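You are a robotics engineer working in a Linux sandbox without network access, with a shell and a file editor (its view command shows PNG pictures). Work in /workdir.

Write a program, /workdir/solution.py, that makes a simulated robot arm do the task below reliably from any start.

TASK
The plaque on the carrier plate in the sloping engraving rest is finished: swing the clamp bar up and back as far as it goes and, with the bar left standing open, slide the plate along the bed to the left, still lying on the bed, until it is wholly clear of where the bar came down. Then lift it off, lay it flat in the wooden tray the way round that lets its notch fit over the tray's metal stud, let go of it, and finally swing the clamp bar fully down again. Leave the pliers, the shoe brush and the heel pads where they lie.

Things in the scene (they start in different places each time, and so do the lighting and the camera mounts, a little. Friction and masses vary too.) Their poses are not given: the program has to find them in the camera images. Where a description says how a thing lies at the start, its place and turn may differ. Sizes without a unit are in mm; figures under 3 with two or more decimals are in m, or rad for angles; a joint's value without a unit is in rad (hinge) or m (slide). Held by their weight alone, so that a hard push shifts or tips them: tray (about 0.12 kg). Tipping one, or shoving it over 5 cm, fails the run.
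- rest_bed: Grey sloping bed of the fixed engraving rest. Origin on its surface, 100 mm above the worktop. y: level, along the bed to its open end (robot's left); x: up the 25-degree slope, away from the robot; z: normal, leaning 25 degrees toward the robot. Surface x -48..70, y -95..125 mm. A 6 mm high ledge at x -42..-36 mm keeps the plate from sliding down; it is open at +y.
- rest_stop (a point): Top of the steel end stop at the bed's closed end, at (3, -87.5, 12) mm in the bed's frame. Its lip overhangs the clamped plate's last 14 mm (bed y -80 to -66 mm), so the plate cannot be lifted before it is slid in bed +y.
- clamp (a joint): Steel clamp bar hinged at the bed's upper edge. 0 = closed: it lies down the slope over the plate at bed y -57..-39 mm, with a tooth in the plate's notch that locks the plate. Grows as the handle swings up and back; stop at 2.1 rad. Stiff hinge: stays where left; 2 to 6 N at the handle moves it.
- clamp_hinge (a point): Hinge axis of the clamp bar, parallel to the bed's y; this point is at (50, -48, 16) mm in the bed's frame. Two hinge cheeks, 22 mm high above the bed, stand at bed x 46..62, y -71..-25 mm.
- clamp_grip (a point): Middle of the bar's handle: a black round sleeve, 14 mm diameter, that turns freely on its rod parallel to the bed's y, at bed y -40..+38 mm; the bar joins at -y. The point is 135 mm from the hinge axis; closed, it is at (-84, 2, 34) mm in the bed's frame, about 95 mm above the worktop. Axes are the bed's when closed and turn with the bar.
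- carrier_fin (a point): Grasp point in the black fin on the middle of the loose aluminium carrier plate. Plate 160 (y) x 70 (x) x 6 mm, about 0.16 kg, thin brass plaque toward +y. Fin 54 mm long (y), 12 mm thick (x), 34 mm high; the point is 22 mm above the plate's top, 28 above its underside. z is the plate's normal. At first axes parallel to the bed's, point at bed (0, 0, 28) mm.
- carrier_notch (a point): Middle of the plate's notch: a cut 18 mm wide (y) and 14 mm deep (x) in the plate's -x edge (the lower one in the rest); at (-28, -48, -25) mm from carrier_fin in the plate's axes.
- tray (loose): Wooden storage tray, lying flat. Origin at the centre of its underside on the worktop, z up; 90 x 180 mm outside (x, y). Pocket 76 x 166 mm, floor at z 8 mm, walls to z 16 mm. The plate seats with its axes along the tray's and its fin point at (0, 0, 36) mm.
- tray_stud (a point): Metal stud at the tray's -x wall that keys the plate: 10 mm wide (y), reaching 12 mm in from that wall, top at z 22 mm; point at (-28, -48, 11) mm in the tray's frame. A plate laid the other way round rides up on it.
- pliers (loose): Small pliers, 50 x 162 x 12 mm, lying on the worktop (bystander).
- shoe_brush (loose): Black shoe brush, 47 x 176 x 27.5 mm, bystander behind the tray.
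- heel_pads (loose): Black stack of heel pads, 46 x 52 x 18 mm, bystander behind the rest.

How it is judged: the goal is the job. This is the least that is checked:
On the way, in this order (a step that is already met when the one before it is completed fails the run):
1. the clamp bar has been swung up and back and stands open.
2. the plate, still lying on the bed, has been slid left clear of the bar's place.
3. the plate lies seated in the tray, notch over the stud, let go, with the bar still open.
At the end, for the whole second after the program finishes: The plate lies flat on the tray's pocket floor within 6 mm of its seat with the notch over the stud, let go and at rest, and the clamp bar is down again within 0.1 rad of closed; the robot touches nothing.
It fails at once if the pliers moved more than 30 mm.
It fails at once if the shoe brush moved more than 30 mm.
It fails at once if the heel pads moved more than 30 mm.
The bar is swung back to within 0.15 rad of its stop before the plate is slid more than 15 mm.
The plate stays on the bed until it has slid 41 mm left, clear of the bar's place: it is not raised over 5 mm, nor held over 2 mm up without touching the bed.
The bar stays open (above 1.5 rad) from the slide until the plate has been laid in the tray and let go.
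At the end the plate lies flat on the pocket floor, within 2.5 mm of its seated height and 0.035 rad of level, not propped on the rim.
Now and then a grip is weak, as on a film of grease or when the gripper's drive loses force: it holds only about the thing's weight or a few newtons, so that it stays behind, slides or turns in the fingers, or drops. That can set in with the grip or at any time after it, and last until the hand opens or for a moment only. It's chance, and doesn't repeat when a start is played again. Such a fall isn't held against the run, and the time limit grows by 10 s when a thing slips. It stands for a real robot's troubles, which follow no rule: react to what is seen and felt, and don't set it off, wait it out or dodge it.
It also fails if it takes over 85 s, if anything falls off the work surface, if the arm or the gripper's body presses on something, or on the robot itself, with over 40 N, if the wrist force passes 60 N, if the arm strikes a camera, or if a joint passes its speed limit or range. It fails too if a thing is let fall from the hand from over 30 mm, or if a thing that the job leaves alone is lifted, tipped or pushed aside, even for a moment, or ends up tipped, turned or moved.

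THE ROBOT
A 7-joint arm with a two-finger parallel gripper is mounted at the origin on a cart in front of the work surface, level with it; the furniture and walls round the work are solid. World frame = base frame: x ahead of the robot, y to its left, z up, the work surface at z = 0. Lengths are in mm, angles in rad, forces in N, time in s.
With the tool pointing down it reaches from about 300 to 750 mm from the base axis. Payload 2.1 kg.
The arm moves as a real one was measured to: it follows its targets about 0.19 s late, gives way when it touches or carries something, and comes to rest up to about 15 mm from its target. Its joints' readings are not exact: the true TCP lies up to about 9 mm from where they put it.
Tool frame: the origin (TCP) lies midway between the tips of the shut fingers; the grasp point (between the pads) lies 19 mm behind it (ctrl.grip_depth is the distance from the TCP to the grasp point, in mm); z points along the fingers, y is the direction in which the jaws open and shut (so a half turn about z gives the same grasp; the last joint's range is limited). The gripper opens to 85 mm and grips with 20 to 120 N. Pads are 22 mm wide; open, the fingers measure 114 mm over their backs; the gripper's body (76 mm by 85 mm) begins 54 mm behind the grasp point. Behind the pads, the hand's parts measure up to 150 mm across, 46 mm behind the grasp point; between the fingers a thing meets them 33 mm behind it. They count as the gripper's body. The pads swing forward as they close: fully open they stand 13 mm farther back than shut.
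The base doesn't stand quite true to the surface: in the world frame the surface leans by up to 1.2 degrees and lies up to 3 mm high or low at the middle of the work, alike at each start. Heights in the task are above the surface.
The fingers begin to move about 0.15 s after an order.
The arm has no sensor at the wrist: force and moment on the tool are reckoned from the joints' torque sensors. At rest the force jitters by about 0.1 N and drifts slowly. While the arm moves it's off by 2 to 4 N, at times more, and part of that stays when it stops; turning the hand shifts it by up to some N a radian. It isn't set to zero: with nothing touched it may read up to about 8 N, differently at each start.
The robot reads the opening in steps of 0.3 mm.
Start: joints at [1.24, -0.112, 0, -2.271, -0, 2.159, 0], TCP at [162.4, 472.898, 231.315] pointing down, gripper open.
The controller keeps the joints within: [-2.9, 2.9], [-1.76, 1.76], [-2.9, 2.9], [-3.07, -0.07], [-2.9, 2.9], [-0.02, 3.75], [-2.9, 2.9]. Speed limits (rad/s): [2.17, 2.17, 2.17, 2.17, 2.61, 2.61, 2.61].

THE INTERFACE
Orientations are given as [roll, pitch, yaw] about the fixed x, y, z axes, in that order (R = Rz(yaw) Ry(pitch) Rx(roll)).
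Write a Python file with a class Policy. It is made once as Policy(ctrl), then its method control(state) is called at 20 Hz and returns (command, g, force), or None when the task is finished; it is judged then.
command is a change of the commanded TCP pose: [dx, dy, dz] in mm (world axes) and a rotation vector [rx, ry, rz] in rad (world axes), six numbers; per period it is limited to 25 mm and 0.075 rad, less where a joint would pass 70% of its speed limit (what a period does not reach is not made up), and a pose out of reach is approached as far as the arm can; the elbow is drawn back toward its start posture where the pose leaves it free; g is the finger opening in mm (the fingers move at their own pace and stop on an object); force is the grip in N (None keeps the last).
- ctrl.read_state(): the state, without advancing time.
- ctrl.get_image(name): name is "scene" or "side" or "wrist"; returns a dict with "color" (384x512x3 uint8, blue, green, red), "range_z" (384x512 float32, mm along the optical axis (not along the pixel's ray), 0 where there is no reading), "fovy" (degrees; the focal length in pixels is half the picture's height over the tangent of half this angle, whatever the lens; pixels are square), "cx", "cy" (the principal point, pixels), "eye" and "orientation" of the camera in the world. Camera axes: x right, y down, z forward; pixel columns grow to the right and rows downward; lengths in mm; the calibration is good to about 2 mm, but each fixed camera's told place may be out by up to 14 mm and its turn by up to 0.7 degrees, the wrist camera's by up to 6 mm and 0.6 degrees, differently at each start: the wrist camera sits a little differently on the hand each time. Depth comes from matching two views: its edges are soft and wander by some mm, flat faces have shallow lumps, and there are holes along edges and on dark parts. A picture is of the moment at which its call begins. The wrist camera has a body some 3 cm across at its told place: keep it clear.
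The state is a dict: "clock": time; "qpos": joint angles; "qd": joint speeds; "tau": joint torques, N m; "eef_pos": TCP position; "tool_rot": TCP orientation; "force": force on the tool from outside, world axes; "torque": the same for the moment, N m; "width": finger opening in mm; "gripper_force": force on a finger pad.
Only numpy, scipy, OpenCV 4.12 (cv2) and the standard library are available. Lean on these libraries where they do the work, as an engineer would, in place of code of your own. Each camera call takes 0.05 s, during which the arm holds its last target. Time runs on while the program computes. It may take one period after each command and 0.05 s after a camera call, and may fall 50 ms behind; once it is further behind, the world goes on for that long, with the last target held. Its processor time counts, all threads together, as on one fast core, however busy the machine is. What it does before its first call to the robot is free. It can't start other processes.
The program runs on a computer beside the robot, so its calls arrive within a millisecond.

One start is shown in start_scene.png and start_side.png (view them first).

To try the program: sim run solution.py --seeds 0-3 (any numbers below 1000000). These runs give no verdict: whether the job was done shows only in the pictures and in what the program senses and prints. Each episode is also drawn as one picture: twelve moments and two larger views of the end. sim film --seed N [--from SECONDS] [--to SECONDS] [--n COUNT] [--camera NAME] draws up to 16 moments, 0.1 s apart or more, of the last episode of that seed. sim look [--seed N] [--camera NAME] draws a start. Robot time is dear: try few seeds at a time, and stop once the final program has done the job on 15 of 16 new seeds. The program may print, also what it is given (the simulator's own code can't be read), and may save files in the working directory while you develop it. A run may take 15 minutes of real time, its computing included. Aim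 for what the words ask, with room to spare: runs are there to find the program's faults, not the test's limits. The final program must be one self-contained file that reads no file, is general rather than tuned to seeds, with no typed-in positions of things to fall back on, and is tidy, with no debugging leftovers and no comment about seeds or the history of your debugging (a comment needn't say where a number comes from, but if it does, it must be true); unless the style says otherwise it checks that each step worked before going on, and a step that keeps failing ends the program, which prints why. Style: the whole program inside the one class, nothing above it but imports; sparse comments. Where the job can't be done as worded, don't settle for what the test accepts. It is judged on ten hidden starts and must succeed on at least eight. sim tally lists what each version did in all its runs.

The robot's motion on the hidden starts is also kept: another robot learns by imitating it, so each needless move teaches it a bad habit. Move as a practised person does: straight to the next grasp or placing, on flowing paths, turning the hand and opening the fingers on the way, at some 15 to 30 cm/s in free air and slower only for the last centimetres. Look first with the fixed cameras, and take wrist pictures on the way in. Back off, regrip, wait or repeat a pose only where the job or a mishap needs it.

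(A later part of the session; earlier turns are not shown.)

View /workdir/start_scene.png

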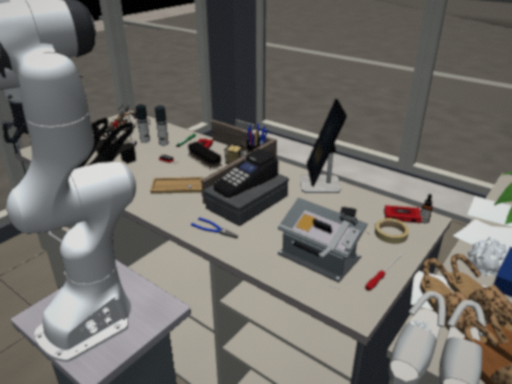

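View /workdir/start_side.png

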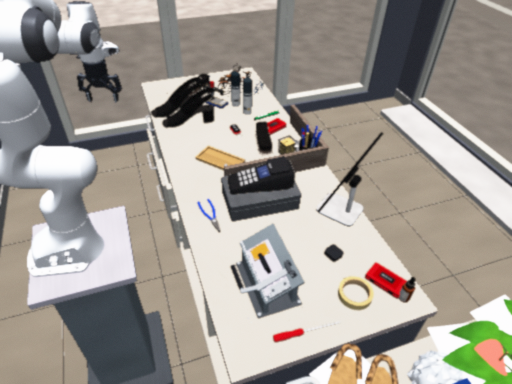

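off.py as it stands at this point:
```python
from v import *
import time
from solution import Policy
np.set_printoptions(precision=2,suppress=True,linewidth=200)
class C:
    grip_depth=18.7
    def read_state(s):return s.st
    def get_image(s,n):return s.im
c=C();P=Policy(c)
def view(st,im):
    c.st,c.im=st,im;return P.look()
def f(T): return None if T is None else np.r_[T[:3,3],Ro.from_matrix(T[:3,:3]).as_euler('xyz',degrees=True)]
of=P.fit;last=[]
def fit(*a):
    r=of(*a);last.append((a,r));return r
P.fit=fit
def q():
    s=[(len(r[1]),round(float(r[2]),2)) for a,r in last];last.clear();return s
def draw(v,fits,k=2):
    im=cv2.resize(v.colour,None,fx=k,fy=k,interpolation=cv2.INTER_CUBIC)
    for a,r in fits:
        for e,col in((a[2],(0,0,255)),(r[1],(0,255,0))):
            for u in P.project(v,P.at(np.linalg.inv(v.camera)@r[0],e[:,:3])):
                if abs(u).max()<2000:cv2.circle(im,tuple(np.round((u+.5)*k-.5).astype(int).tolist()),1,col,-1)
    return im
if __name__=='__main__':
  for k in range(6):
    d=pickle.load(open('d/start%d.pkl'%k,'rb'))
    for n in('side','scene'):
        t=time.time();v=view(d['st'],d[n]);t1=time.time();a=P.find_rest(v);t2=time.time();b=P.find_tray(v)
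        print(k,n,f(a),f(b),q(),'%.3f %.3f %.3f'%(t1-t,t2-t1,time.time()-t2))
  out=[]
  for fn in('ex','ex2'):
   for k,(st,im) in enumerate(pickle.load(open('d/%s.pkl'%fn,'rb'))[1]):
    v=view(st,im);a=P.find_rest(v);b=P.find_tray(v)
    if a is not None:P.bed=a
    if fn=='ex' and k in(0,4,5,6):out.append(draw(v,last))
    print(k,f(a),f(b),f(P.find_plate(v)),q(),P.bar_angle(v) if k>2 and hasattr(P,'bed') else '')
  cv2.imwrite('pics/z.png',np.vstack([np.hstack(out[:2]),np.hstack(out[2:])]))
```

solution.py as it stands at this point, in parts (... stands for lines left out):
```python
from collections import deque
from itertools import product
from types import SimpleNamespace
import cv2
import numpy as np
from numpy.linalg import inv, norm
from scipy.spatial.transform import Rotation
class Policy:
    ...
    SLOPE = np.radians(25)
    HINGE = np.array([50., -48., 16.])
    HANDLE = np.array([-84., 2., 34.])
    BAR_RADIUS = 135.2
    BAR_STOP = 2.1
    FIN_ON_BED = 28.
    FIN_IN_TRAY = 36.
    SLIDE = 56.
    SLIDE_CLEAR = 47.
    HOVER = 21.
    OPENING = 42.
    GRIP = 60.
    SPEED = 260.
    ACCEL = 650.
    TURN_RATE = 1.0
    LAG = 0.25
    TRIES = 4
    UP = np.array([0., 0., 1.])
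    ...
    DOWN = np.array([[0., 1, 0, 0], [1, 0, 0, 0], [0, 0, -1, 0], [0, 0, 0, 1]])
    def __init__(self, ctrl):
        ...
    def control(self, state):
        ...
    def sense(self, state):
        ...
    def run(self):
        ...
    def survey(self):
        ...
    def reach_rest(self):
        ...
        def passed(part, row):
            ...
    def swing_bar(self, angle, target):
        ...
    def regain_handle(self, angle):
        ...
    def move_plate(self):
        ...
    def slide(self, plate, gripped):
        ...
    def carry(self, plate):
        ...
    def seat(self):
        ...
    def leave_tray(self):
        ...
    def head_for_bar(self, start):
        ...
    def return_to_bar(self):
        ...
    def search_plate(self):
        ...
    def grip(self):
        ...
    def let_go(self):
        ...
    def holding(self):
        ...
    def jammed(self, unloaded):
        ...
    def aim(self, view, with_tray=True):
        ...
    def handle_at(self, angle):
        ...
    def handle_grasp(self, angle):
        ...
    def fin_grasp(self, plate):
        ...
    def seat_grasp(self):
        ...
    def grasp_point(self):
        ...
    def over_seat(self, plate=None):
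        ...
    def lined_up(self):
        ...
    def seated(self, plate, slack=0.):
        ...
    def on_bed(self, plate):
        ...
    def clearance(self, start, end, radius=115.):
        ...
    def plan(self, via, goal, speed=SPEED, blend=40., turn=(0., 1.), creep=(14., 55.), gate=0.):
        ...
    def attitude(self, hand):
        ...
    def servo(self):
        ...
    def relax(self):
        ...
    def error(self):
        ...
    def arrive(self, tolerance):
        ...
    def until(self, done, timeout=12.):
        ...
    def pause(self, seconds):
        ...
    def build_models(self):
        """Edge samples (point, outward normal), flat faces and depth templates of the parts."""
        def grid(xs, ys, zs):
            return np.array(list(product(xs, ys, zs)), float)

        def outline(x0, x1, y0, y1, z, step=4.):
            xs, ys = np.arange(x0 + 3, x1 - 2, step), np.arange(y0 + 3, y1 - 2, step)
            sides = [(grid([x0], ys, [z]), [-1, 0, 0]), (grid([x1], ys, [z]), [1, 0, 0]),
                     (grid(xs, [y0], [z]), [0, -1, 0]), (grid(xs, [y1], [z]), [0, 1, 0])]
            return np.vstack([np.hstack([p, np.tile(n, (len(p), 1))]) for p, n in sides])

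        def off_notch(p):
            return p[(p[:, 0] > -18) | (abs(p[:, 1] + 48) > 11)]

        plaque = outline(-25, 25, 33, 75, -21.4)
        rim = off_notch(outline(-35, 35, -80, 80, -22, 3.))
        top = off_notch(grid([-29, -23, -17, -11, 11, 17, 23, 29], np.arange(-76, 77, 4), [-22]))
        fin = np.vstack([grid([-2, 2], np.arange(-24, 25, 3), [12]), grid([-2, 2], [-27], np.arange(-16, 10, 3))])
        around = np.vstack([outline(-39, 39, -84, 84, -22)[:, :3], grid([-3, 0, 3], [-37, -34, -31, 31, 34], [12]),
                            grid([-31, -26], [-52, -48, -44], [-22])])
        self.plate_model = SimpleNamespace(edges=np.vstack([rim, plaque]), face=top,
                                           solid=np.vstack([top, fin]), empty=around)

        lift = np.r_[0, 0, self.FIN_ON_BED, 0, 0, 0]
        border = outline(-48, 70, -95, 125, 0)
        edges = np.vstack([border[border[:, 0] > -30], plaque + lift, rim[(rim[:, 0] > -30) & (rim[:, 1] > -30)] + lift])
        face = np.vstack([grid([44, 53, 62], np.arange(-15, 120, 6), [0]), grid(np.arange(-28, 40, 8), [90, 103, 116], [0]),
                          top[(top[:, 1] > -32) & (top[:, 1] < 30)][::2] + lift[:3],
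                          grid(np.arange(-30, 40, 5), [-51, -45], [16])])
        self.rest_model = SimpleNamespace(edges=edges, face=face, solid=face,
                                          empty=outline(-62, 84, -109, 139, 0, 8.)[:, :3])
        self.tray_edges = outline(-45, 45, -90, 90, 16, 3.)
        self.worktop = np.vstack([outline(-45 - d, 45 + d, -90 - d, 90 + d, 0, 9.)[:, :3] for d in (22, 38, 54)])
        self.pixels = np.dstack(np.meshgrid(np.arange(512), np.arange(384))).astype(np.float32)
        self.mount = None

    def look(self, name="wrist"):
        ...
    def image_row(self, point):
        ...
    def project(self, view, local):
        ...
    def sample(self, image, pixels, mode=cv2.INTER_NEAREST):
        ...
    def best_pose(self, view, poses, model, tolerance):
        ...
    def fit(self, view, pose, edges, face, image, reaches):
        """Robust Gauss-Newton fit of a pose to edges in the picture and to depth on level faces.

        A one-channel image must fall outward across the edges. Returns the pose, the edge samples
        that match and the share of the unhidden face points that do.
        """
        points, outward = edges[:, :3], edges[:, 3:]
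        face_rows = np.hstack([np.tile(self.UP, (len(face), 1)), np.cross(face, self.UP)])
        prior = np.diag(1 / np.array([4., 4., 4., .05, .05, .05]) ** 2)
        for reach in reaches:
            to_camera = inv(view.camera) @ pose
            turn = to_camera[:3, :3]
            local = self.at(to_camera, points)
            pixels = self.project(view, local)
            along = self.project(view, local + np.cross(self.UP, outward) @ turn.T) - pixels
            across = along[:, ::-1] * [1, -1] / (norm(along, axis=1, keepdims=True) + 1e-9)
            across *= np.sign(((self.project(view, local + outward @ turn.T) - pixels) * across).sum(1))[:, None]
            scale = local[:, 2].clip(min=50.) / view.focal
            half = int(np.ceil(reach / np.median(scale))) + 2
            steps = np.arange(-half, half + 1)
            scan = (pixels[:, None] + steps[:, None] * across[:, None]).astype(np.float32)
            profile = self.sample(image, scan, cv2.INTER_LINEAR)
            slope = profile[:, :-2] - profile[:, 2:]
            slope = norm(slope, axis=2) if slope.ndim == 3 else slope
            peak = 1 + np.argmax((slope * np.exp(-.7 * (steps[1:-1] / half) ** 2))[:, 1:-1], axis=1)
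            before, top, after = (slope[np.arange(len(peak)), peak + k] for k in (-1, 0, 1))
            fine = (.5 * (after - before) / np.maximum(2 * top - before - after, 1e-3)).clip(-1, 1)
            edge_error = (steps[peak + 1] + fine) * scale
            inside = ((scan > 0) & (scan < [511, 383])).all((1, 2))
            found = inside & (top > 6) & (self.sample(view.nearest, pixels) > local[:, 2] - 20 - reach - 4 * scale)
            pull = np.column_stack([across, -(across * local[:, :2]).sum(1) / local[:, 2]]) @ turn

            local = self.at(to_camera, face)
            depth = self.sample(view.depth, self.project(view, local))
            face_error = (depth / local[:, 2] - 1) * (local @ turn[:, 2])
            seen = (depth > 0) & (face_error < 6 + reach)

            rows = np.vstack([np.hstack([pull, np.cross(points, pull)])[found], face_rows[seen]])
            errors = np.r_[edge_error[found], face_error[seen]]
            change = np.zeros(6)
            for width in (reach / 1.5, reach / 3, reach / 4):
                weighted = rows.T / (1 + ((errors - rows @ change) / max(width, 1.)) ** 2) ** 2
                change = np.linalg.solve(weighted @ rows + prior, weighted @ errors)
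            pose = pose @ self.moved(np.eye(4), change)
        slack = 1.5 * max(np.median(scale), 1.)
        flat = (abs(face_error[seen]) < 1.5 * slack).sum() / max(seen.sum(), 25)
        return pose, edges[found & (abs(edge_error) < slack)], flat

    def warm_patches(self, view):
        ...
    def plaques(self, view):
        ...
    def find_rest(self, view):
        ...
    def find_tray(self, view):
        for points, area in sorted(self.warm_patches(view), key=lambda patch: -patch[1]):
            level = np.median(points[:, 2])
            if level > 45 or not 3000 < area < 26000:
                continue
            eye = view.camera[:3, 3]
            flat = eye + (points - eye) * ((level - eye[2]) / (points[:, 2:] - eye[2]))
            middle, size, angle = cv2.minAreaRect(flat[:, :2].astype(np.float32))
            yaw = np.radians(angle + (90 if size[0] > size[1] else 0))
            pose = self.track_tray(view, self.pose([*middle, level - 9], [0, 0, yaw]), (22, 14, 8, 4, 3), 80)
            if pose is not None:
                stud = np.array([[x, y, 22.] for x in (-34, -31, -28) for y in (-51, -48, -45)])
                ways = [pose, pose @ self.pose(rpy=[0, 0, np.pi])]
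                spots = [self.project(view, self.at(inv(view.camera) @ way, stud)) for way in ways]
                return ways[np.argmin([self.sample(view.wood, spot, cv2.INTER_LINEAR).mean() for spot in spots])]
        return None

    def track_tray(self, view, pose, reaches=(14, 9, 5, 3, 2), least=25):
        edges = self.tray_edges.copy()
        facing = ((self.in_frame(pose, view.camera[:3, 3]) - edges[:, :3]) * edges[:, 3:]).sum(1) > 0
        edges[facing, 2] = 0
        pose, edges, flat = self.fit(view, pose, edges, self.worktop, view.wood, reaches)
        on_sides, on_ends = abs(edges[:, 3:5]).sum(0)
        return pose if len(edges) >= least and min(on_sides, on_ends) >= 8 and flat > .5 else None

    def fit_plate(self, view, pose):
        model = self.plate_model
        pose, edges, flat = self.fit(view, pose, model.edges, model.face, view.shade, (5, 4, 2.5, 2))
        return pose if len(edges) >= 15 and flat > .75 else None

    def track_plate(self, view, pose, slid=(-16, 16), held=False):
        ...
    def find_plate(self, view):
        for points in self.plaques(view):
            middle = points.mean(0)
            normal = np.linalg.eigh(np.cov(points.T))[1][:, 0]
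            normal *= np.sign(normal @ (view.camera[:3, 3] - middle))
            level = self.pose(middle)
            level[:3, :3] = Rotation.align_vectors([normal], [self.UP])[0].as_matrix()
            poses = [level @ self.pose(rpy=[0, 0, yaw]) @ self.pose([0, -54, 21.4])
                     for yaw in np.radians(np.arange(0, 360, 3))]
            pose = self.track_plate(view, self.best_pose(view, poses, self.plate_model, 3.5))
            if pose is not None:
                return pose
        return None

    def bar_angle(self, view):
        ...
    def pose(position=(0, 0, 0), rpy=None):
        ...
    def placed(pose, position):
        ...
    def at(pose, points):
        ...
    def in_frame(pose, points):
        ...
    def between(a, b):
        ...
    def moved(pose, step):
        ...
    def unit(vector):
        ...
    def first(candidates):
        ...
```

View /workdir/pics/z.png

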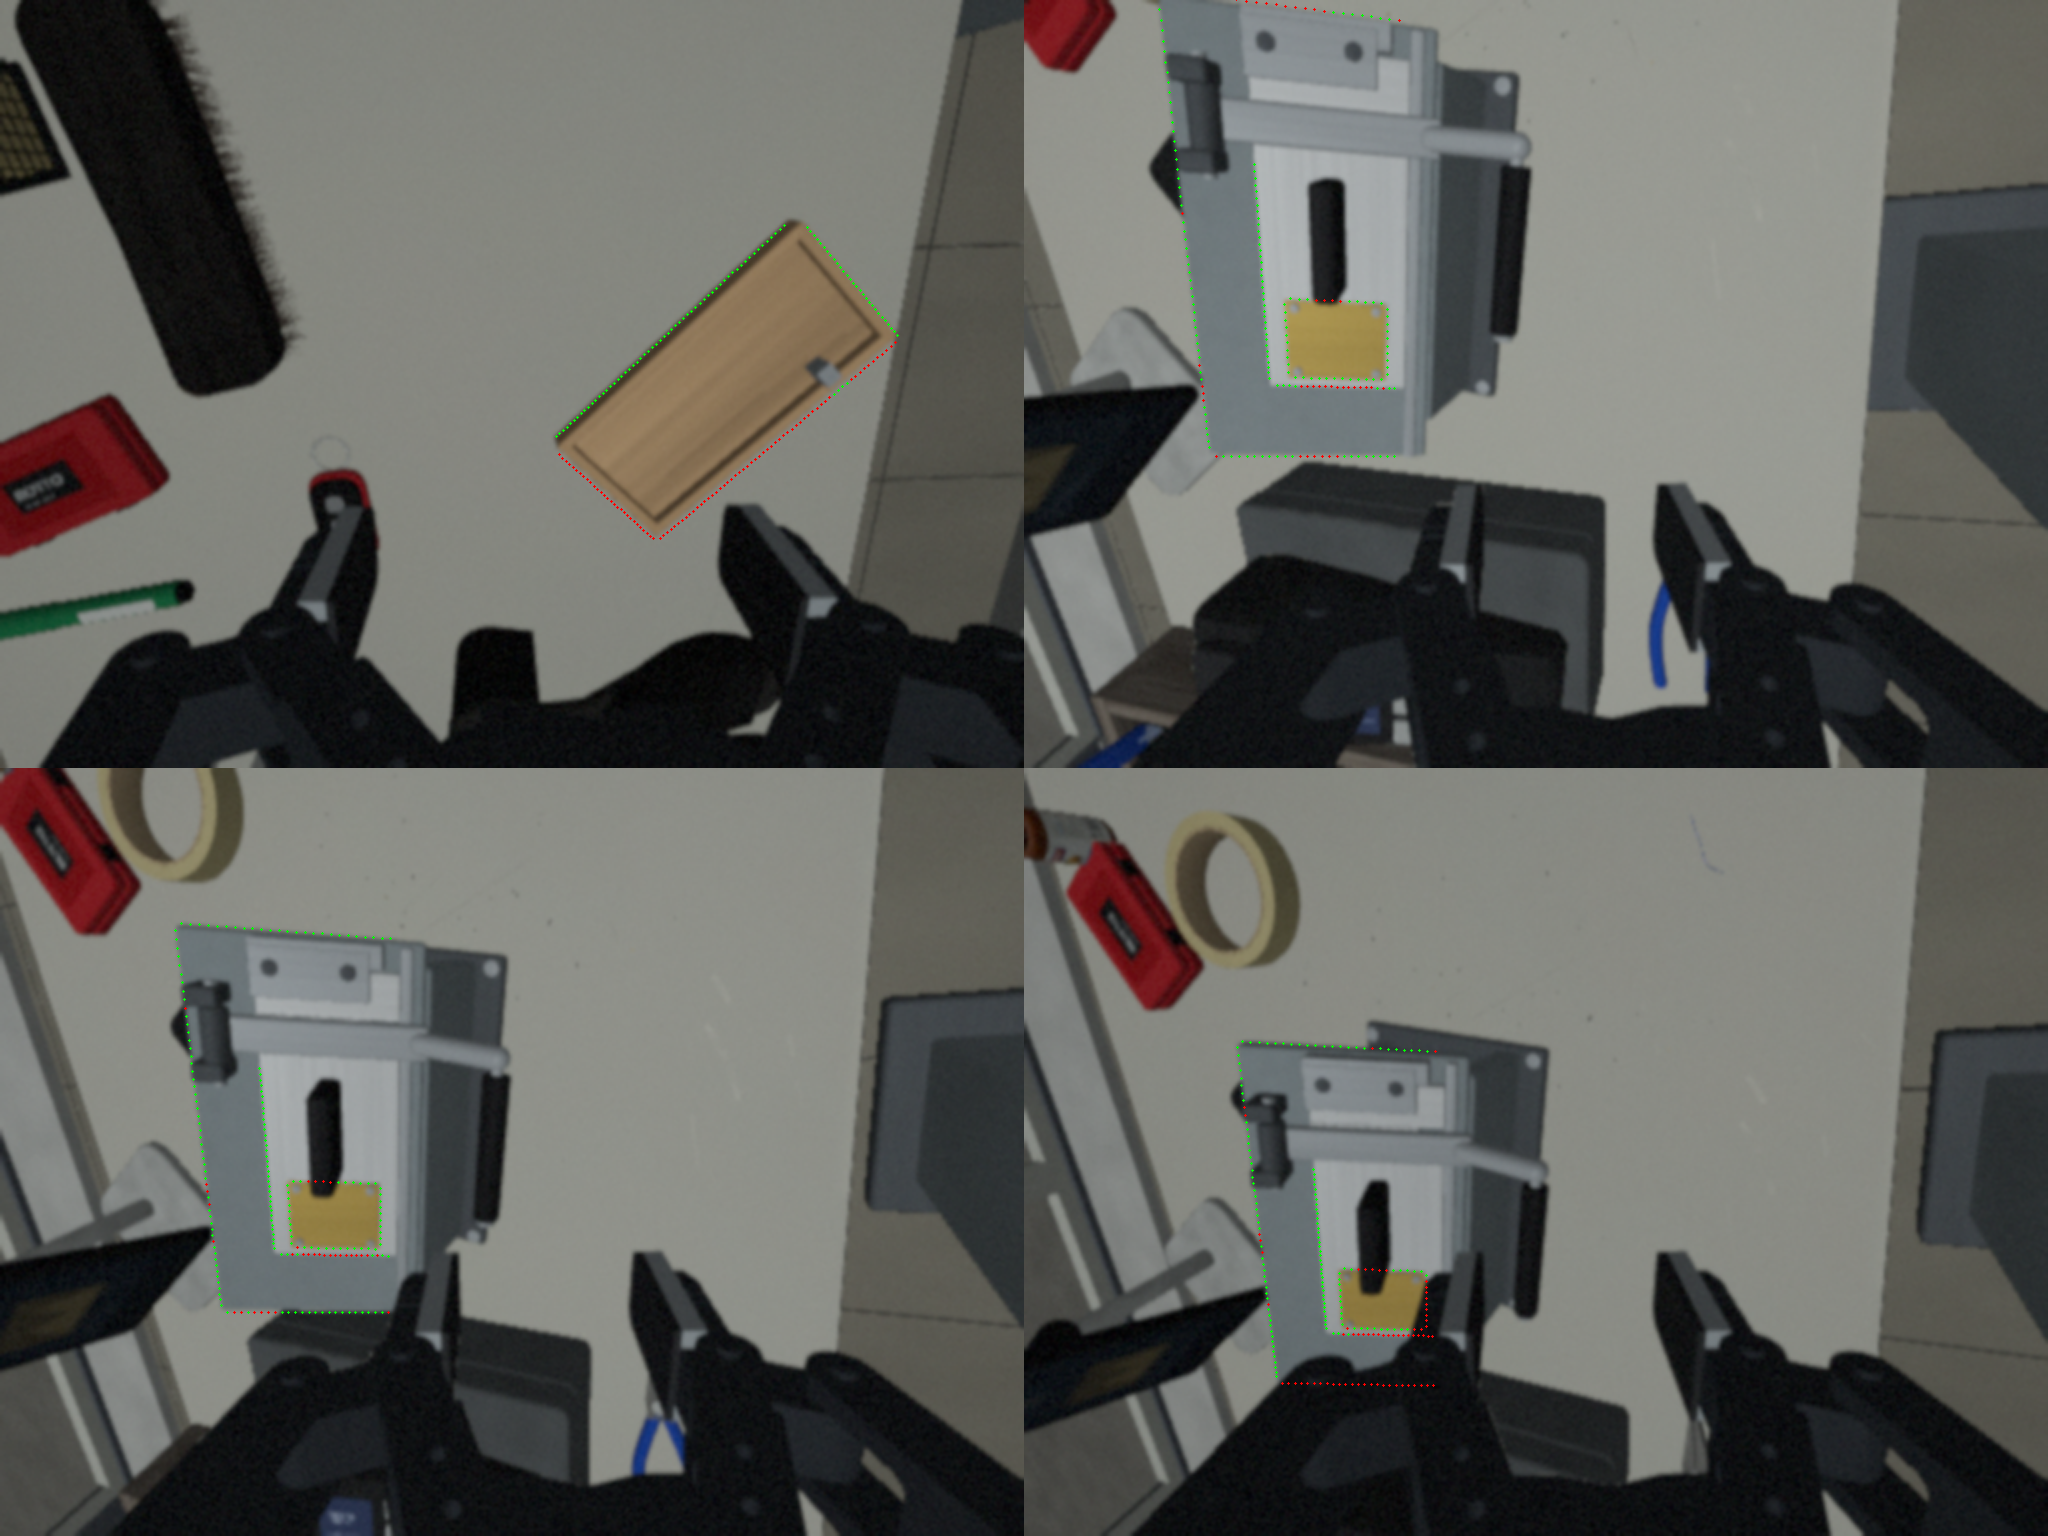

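```bash
cd /workdir; cat > cal.py <<'E'
from off import *
op=P.project
for fn,ks in(('ex',(0,1,2,3,4,5,6)),('ex2',(0,1,2))):
  ims=pickle.load(open('d/%s.pkl'%fn,'rb'))[1]
  for k in ks:
    st,im=ims[k];rows=[]
    for sc in (.99,1,1.005,1.01,1.015,1.02,1.025,1.03,1.04):
        i2=dict(im);i2['range_z']=im['range_z']*np.float32(sc);v=view(st,i2)
        a=P.find_rest(v)
        if a is None:a=P.find_tray(v)
        if not last: rows.append(0);continue
        A,r=last[-1];last.clear()
        rows.append(len(r[1]))
    print(fn,k,rows)
# straightness of the table's front edge
st,im=pickle.load(open('d/ex.pkl','rb'))[1][3]
for k in (3,5,7):
  st,im=pickle.load(open('d/ex.pkl','rb'))[1][k]
  g=cv2.GaussianBlur(im['color'].mean(2),(5,5),1);vs=np.arange(5,260,8);us=[]
  for y in vs:
    d=g[y,392:508]-g[y,394:510];i=np.argmax(d);i=min(max(i,1),len(d)-2);us.append(393+i+.5*(d[i+1]-d[i-1])/(2*d[i]-d[i-1]-d[i+1]))
  print(np.array(us)-np.polyval(np.polyfit(vs,us,1),vs))
E
python3 cal.py
```

```text
ex 0 [86, 92, 154, 176, 176, 176, 176, 147, 147]
ex 1 [86, 88, 88, 106, 106, 106, 107, 108, 107]
ex 2 [87, 118, 151, 176, 176, 176, 176, 147, 147]
ex 3 [98, 128, 129, 128, 130, 130, 129, 126, 108]
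ex 4 [136, 156, 158, 162, 165, 156, 154, 154, 141]
ex 5 [137, 173, 177, 176, 178, 147, 150, 147, 146]
ex 6 [129, 137, 137, 133, 126, 129, 129, 128, 127]
ex2 0 [88, 97, 105, 121, 121, 121, 121, 121, 105]
ex2 1 [94, 94, 93, 88, 81, 82, 83, 83, 69]
ex2 2 [107, 107, 89, 90, 92, 93, 88, 100, 91]
[-0.18 -0.14 -0.42 -0.2  -0.11 -0.43 -0.12  0.21 -0.04  0.11  0.33  0.16  0.37  0.31  0.21  0.32  0.27  0.2   0.32  0.16  0.03  0.06 -0.22 -0.33  0.08 -0.16 -0.32  0.15 -0.22 -0.3   0.11 -0.21]
[-0.67 -0.71 -1.05 -1.19 -1.07 -1.55 -1.61 -1.73 -2.18 -2.07 -2.34 -2.65 -2.48 -2.81  5.39  5.07  5.01  4.48  4.11  4.48  4.04  3.47  3.46  3.37  2.87  2.55  2.82 -4.96 -5.46 -5.21 -5.59 -5.78]
[ 0.18  0.13  0.04  0.   -0.   -0.02  0.   -0.07 -0.1  -0.08 -0.13 -0.11 -0.14 -0.12 -0.08 -0.11  0.09  0.11  0.09  0.07  0.12  0.01  0.03  0.07  0.05  0.06  0.04  0.08  0.02  0.05  0.07 -0.34]
```

```bash
cd /workdir; python3 - <<'E'
s=open('solution.py').read()
def rep(a,b):
    global s
    assert a in s,a
    s=s.replace(a,b)
rep("""            for width in (reach / 1.5, reach / 3, reach / 4):
                weighted = rows.T / (1 + ((errors - rows @ change) / max(width, 1.)) ** 2) ** 2
""","""            slack = 1 + 1.3 * np.median(scale)
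            for width in np.maximum([reach, reach / 2, reach / 3], 1.5 * slack):
                weighted = rows.T / (1 + ((errors - rows @ change) / width) ** 2) ** 2
""")
rep("""        slack = 1.5 * max(np.median(scale), 1.)
        flat = (abs(face_error[seen]) < 1.5 * slack)""","""        flat = (abs(face_error[seen]) < 1.2 * slack)""")
rep("""                stud = np.array([[x, y, 22.] for x in (-34, -31, -28) for y in (-51, -48, -45)])
                ways = [pose, pose @ self.pose(rpy=[0, 0, np.pi])]
                spots = [self.project(view, self.at(inv(view.camera) @ way, stud)) for way in ways]
                return ways[np.argmin([self.sample(view.wood, spot, cv2.INTER_LINEAR).mean() for spot in spots])]
        return None
""","""                return min(pose, pose @ self.pose(rpy=[0, 0, np.pi]), key=lambda way: self.wood_at_stud(view, way))
        return None

    def wood_at_stud(self, view, tray):
        \"\"\"Woodiness where the stud should be, as a share of the tray's; in between if that spot is hidden.\"\"\"
        local = self.at(inv(view.camera) @ tray, self.stud)
        pixels = self.project(view, local)
        if (abs(self.sample(view.depth, pixels) - local[:, 2]) < 25).mean() < .6:
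            return .7
        floor = self.project(view, self.at(inv(view.camera) @ tray, self.plate_model.face + [0, 0, 30]))
        return self.sample(view.wood, pixels, cv2.INTER_LINEAR).mean() / np.percentile(self.sample(view.wood, floor), 75)
""")
rep("        self.worktop =","        self.stud = grid([-33, -30, -27], [-51, -48, -45], [20])\n        self.worktop =")
rep("        self.mount = None\n","")
rep("""    def fit_plate(self, view, pose):""","""    def fit_plate(self, view, pose, least=25):""")
rep("len(edges) >= 15 and flat","len(edges) >= least and flat")
rep("""            pose = self.track_plate(view, self.best_pose(view, poses, self.plate_model, 3.5))
""","""            pose = self.fit_plate(view, self.best_pose(view, poses, self.plate_model, 3.5), 90)
""")
rep("(5, 4, 2.5, 2))","(7, 5, 3, 2.5))")
open('solution.py','w').write(s)
E
cat > tail.py <<'E'


import pickle, os, sys, time
Base = Policy
class Policy(Base):
    def __init__(s, ctrl):
        class W:
            grip_depth = ctrl.grip_depth
            read_state = staticmethod(ctrl.read_state)
            @staticmethod
            def get_image(n):
                st = ctrl.read_state(); im = ctrl.get_image(n); s.ims.append((st, im, n, sys._getframe(2).f_code.co_name)); return im
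        s.ims = []; s.log = []; s.fits = []; s.tag = os.urandom(2).hex()
        Base.__init__(s, W); print('TAG', s.tag)
    def where(s):
        g = s.job; n = []
        while g is not None and g.gi_frame is not None:
            n.append(g.gi_code.co_name); g = g.gi_yieldfrom
        return '/'.join(n[1:])
    def f(s, T): return None if T is None else np.round(np.r_[T[:3, 3], Rotation.from_matrix(T[:3, :3]).as_euler('xyz', degrees=True)], 1).tolist()
    def fit(s, *a):
        r = Base.fit(s, *a); s.fits.append((len(s.ims) - 1, a[2], r)); return r
    def bar_angle(s, v):
        a = Base.bar_angle(s, v); print('%.2f bar' % s.clock, a and round(a, 3)); return a
    def aim(s, v, **k):
        r = Base.aim(s, v, **k); o = s.over_seat()
        print('%.2f aim' % s.clock, r, 'hand', s.f(s.in_hand @ s.DOWN), 'tray', s.f(s.tray), 'off', np.round(o[:3], 1), np.round(np.degrees(o[3:]), 1)); return r
    def slide(s, *a):
        r = yield from Base.slide(s, *a); print('%.2f slid' % s.clock, r[0], 'bed', s.f(s.bed), s.f(inv(s.bed) @ r[1])); return r
    def seated(s, p, **k):
        r = Base.seated(s, p, **k); print('%.2f seated' % s.clock, r, s.f(inv(s.tray) @ p)); return r
    def control(s, st):
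        try:
            r = Base.control(s, st)
        except Exception:
            import traceback; print(traceback.format_exc()); r = None
        s.log.append((st, s.ref, s.bias.copy(), s.where(), getattr(s, 'left', 0), s.opening))
        if r is None:
            pickle.dump((s.log, s.ims, s.fits), open('/workdir/d/%s.pkl' % s.tag, 'wb'))
        return r
E
cat > dev.sh <<'E'
cat solution.py tail.py $2 > dev.py; sim run dev.py --seeds $1
E
cat > show.py <<'E'
import sys;from off import *
log,ims,fits=pickle.load(open('d/%s.pkl'%sys.argv[1],'rb'))
np.set_printoptions(precision=1,suppress=True,linewidth=220)
if len(sys.argv)>2:
  a,b,n=float(sys.argv[2]),float(sys.argv[3]),int(sys.argv[4])
  for st,ref,bias,w,left,g in log[::n]:
    if a<=st['clock']<=b:print('%.2f'%st['clock'],st['eef_pos'],'e',ref[:3,3]-st['eef_pos'],'b',bias[:3],'F',st['force'],'w%.1f g%.0f q7 %.2f L%.0f'%(st['width'],st['gripper_force'],st['qpos'][6],left),w)
out=[]
for i,(st,im,n,w) in enumerate(ims):
    if n!='wrist':continue
    v=view(st,im);o=draw(v,[((0,0,e),r) for j,e,r in fits if j==i],1.25)
    cv2.putText(o,'%d %.2f %s %s'%(i,st['clock'],w,[(len(r[1]),round(float(r[2]),2)) for j,e,r in fits if j==i]),(5,15),0,.5,(0,255,255));out.append(o)
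out=out[-12:]
while len(out)%3:out.append(out[0]*0)
cv2.imwrite('pics/z.png',np.vstack([np.hstack(out[i:i+3]) for i in range(0,len(out),3)]))
E
python3 off.py; sh dev.sh 0
```

```text
0 side [ 582.35 -313.67   94.68   -1.67  -25.85    2.54] [589.66 366.64 -20.33  -1.75  -1.75   1.23] [(169, 0.95), (148, 0.95)] 0.007 0.006 0.005
0 scene [ 572.82 -309.58   99.32   -0.36  -26.38    3.01] [577.53 373.65  -8.51  -1.74  -2.99  -2.22] [(155, 0.92), (146, 0.94)] 0.005 0.005 0.004
1 side [ 627.69 -232.51  108.69    0.06  -25.88   -8.89] [515.49 356.11   5.61   0.    -0.36 -32.31] [(189, 0.94), (176, 0.96)] 0.004 0.005 0.004
1 scene [ 609.01 -230.37  105.14   -0.77  -25.23  -10.48] [497.89 355.73   5.76   0.16  -0.42 -31.98] [(154, 0.87), (165, 0.98)] 0.004 0.005 0.005
2 side [ 559.15 -221.13   94.41   -0.93  -25.14    9.74] [561.95 325.79 -10.07  -0.76   1.18   3.37] [(186, 0.94), (153, 0.98)] 0.004 0.006 0.005
2 scene [ 561.03 -214.63  102.44    0.28  -24.99   10.96] [563.31 341.07   1.15  -0.98   0.02   2.89] [(165, 0.86), (173, 1.0)] 0.004 0.006 0.005
3 side [ 586.12 -230.67   95.41    0.04  -25.19  -10.96] [426.82 411.41  -5.87  -1.02   0.55 -45.25] [(195, 0.9), (172, 0.91)] 0.004 0.005 0.005
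3 scene [ 587.72 -242.91  110.7     0.07  -25.13  -11.51] None [(161, 0.95), (70, 0.94)] 0.004 0.005 0.004
4 side [ 548.6  -288.53  105.4     0.16  -25.91   -4.28] [552.12 324.74   1.82  -0.37  -0.6  -24.1 ] [(185, 0.93), (137, 0.96)] 0.004 0.006 0.004
4 scene [ 550.33 -288.32   98.07   -0.95  -25.57   -4.29] [554.72 322.93 -11.29  -1.41  -0.59 -24.2 ] [(168, 0.92), (175, 0.98)] 0.004 0.005 0.005
5 side [ 534.38 -325.6    98.65   -0.28  -24.14   -8.8 ] [484.96 409.92  -4.85  -1.22   0.26  -1.92] [(186, 0.95), (176, 0.97)] 0.004 0.005 0.004
5 scene [ 528.93 -318.59  102.82    0.32  -24.25   -8.28] [479.08 422.69  -4.12  -0.42  -0.39   0.93] [(173, 0.9), (117, 0.99)] 0.004 0.005 0.004
0 None [444.06 405.59   2.8    1.01  -1.92 -44.86] None [(176, 0.85)] 
1 None [439.78 405.44   1.29  -0.95   1.91 135.36] None [(105, 0.99)] 
2 None [443.72 405.44   4.18   0.89  -1.85 -44.91] None [(176, 0.86)] 
3 [ 597.41 -232.85  114.83   -0.78  -26.62   -9.98] None [ 585.67 -230.58  140.04   -0.03  -26.62   -9.56] [(129, 1.0), (105, 0.99)] None
4 [ 594.23 -234.53  113.36   -0.94  -26.69   -9.78] None [ 582.07 -232.25  139.32   -1.07  -26.44   -9.5 ] [(159, 0.99), (141, 0.87)] -0.002880084360432647
5 [ 592.25 -235.06  112.21   -1.21  -26.84   -9.64] None None [(179, 1.0), (48, 0.74)] -0.0013975274566256357
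6 [ 590.47 -235.98  110.93   -1.25  -26.69   -9.56] None None [(140, 0.99), (26, 0.92)] 0.00046057811555388906
7 None None None [] 0.0034530033749423927
8 None None None [(57, 0.72), (72, 0.79)] -0.017617947769141454
9 None None None [] -0.006309130671635854
10 None None None [] -0.006988703399950447
11 None None None [] -0.011686217841396306
0 None [568.64 340.07   4.94  -0.89  -1.2    3.85] None [(119, 1.0)] 
1 [ 557.88 -217.91  108.5    -1.18  -25.33   11.88] None None [(96, 0.99), (56, 0.98)] 
2 [ 557.25 -218.72  107.72   -1.61  -25.06   11.9 ] None None [(119, 0.99), (81, 0.93)] 
3 [ 556.49 -218.73  106.19   -1.39  -25.3    11.46] None None [(113, 0.98), (39, 0.75)] -0.0017780081980720702
4 None None None [] 0.005366900687838724
seed 0: ran (12.15 s)
  peaks (forces smoothed over 0.04 s; joint_speed as a share of its limit): {'wrist_N': 11.99, 'joint_speed': 0.66}
  printed:
    TAG b123
    7.05 bar 2.11
    Stopped: the plate is not to be seen on the bed
seed 0 drawn, picture: /workdir/pics/film_9_0.png
1 run
```

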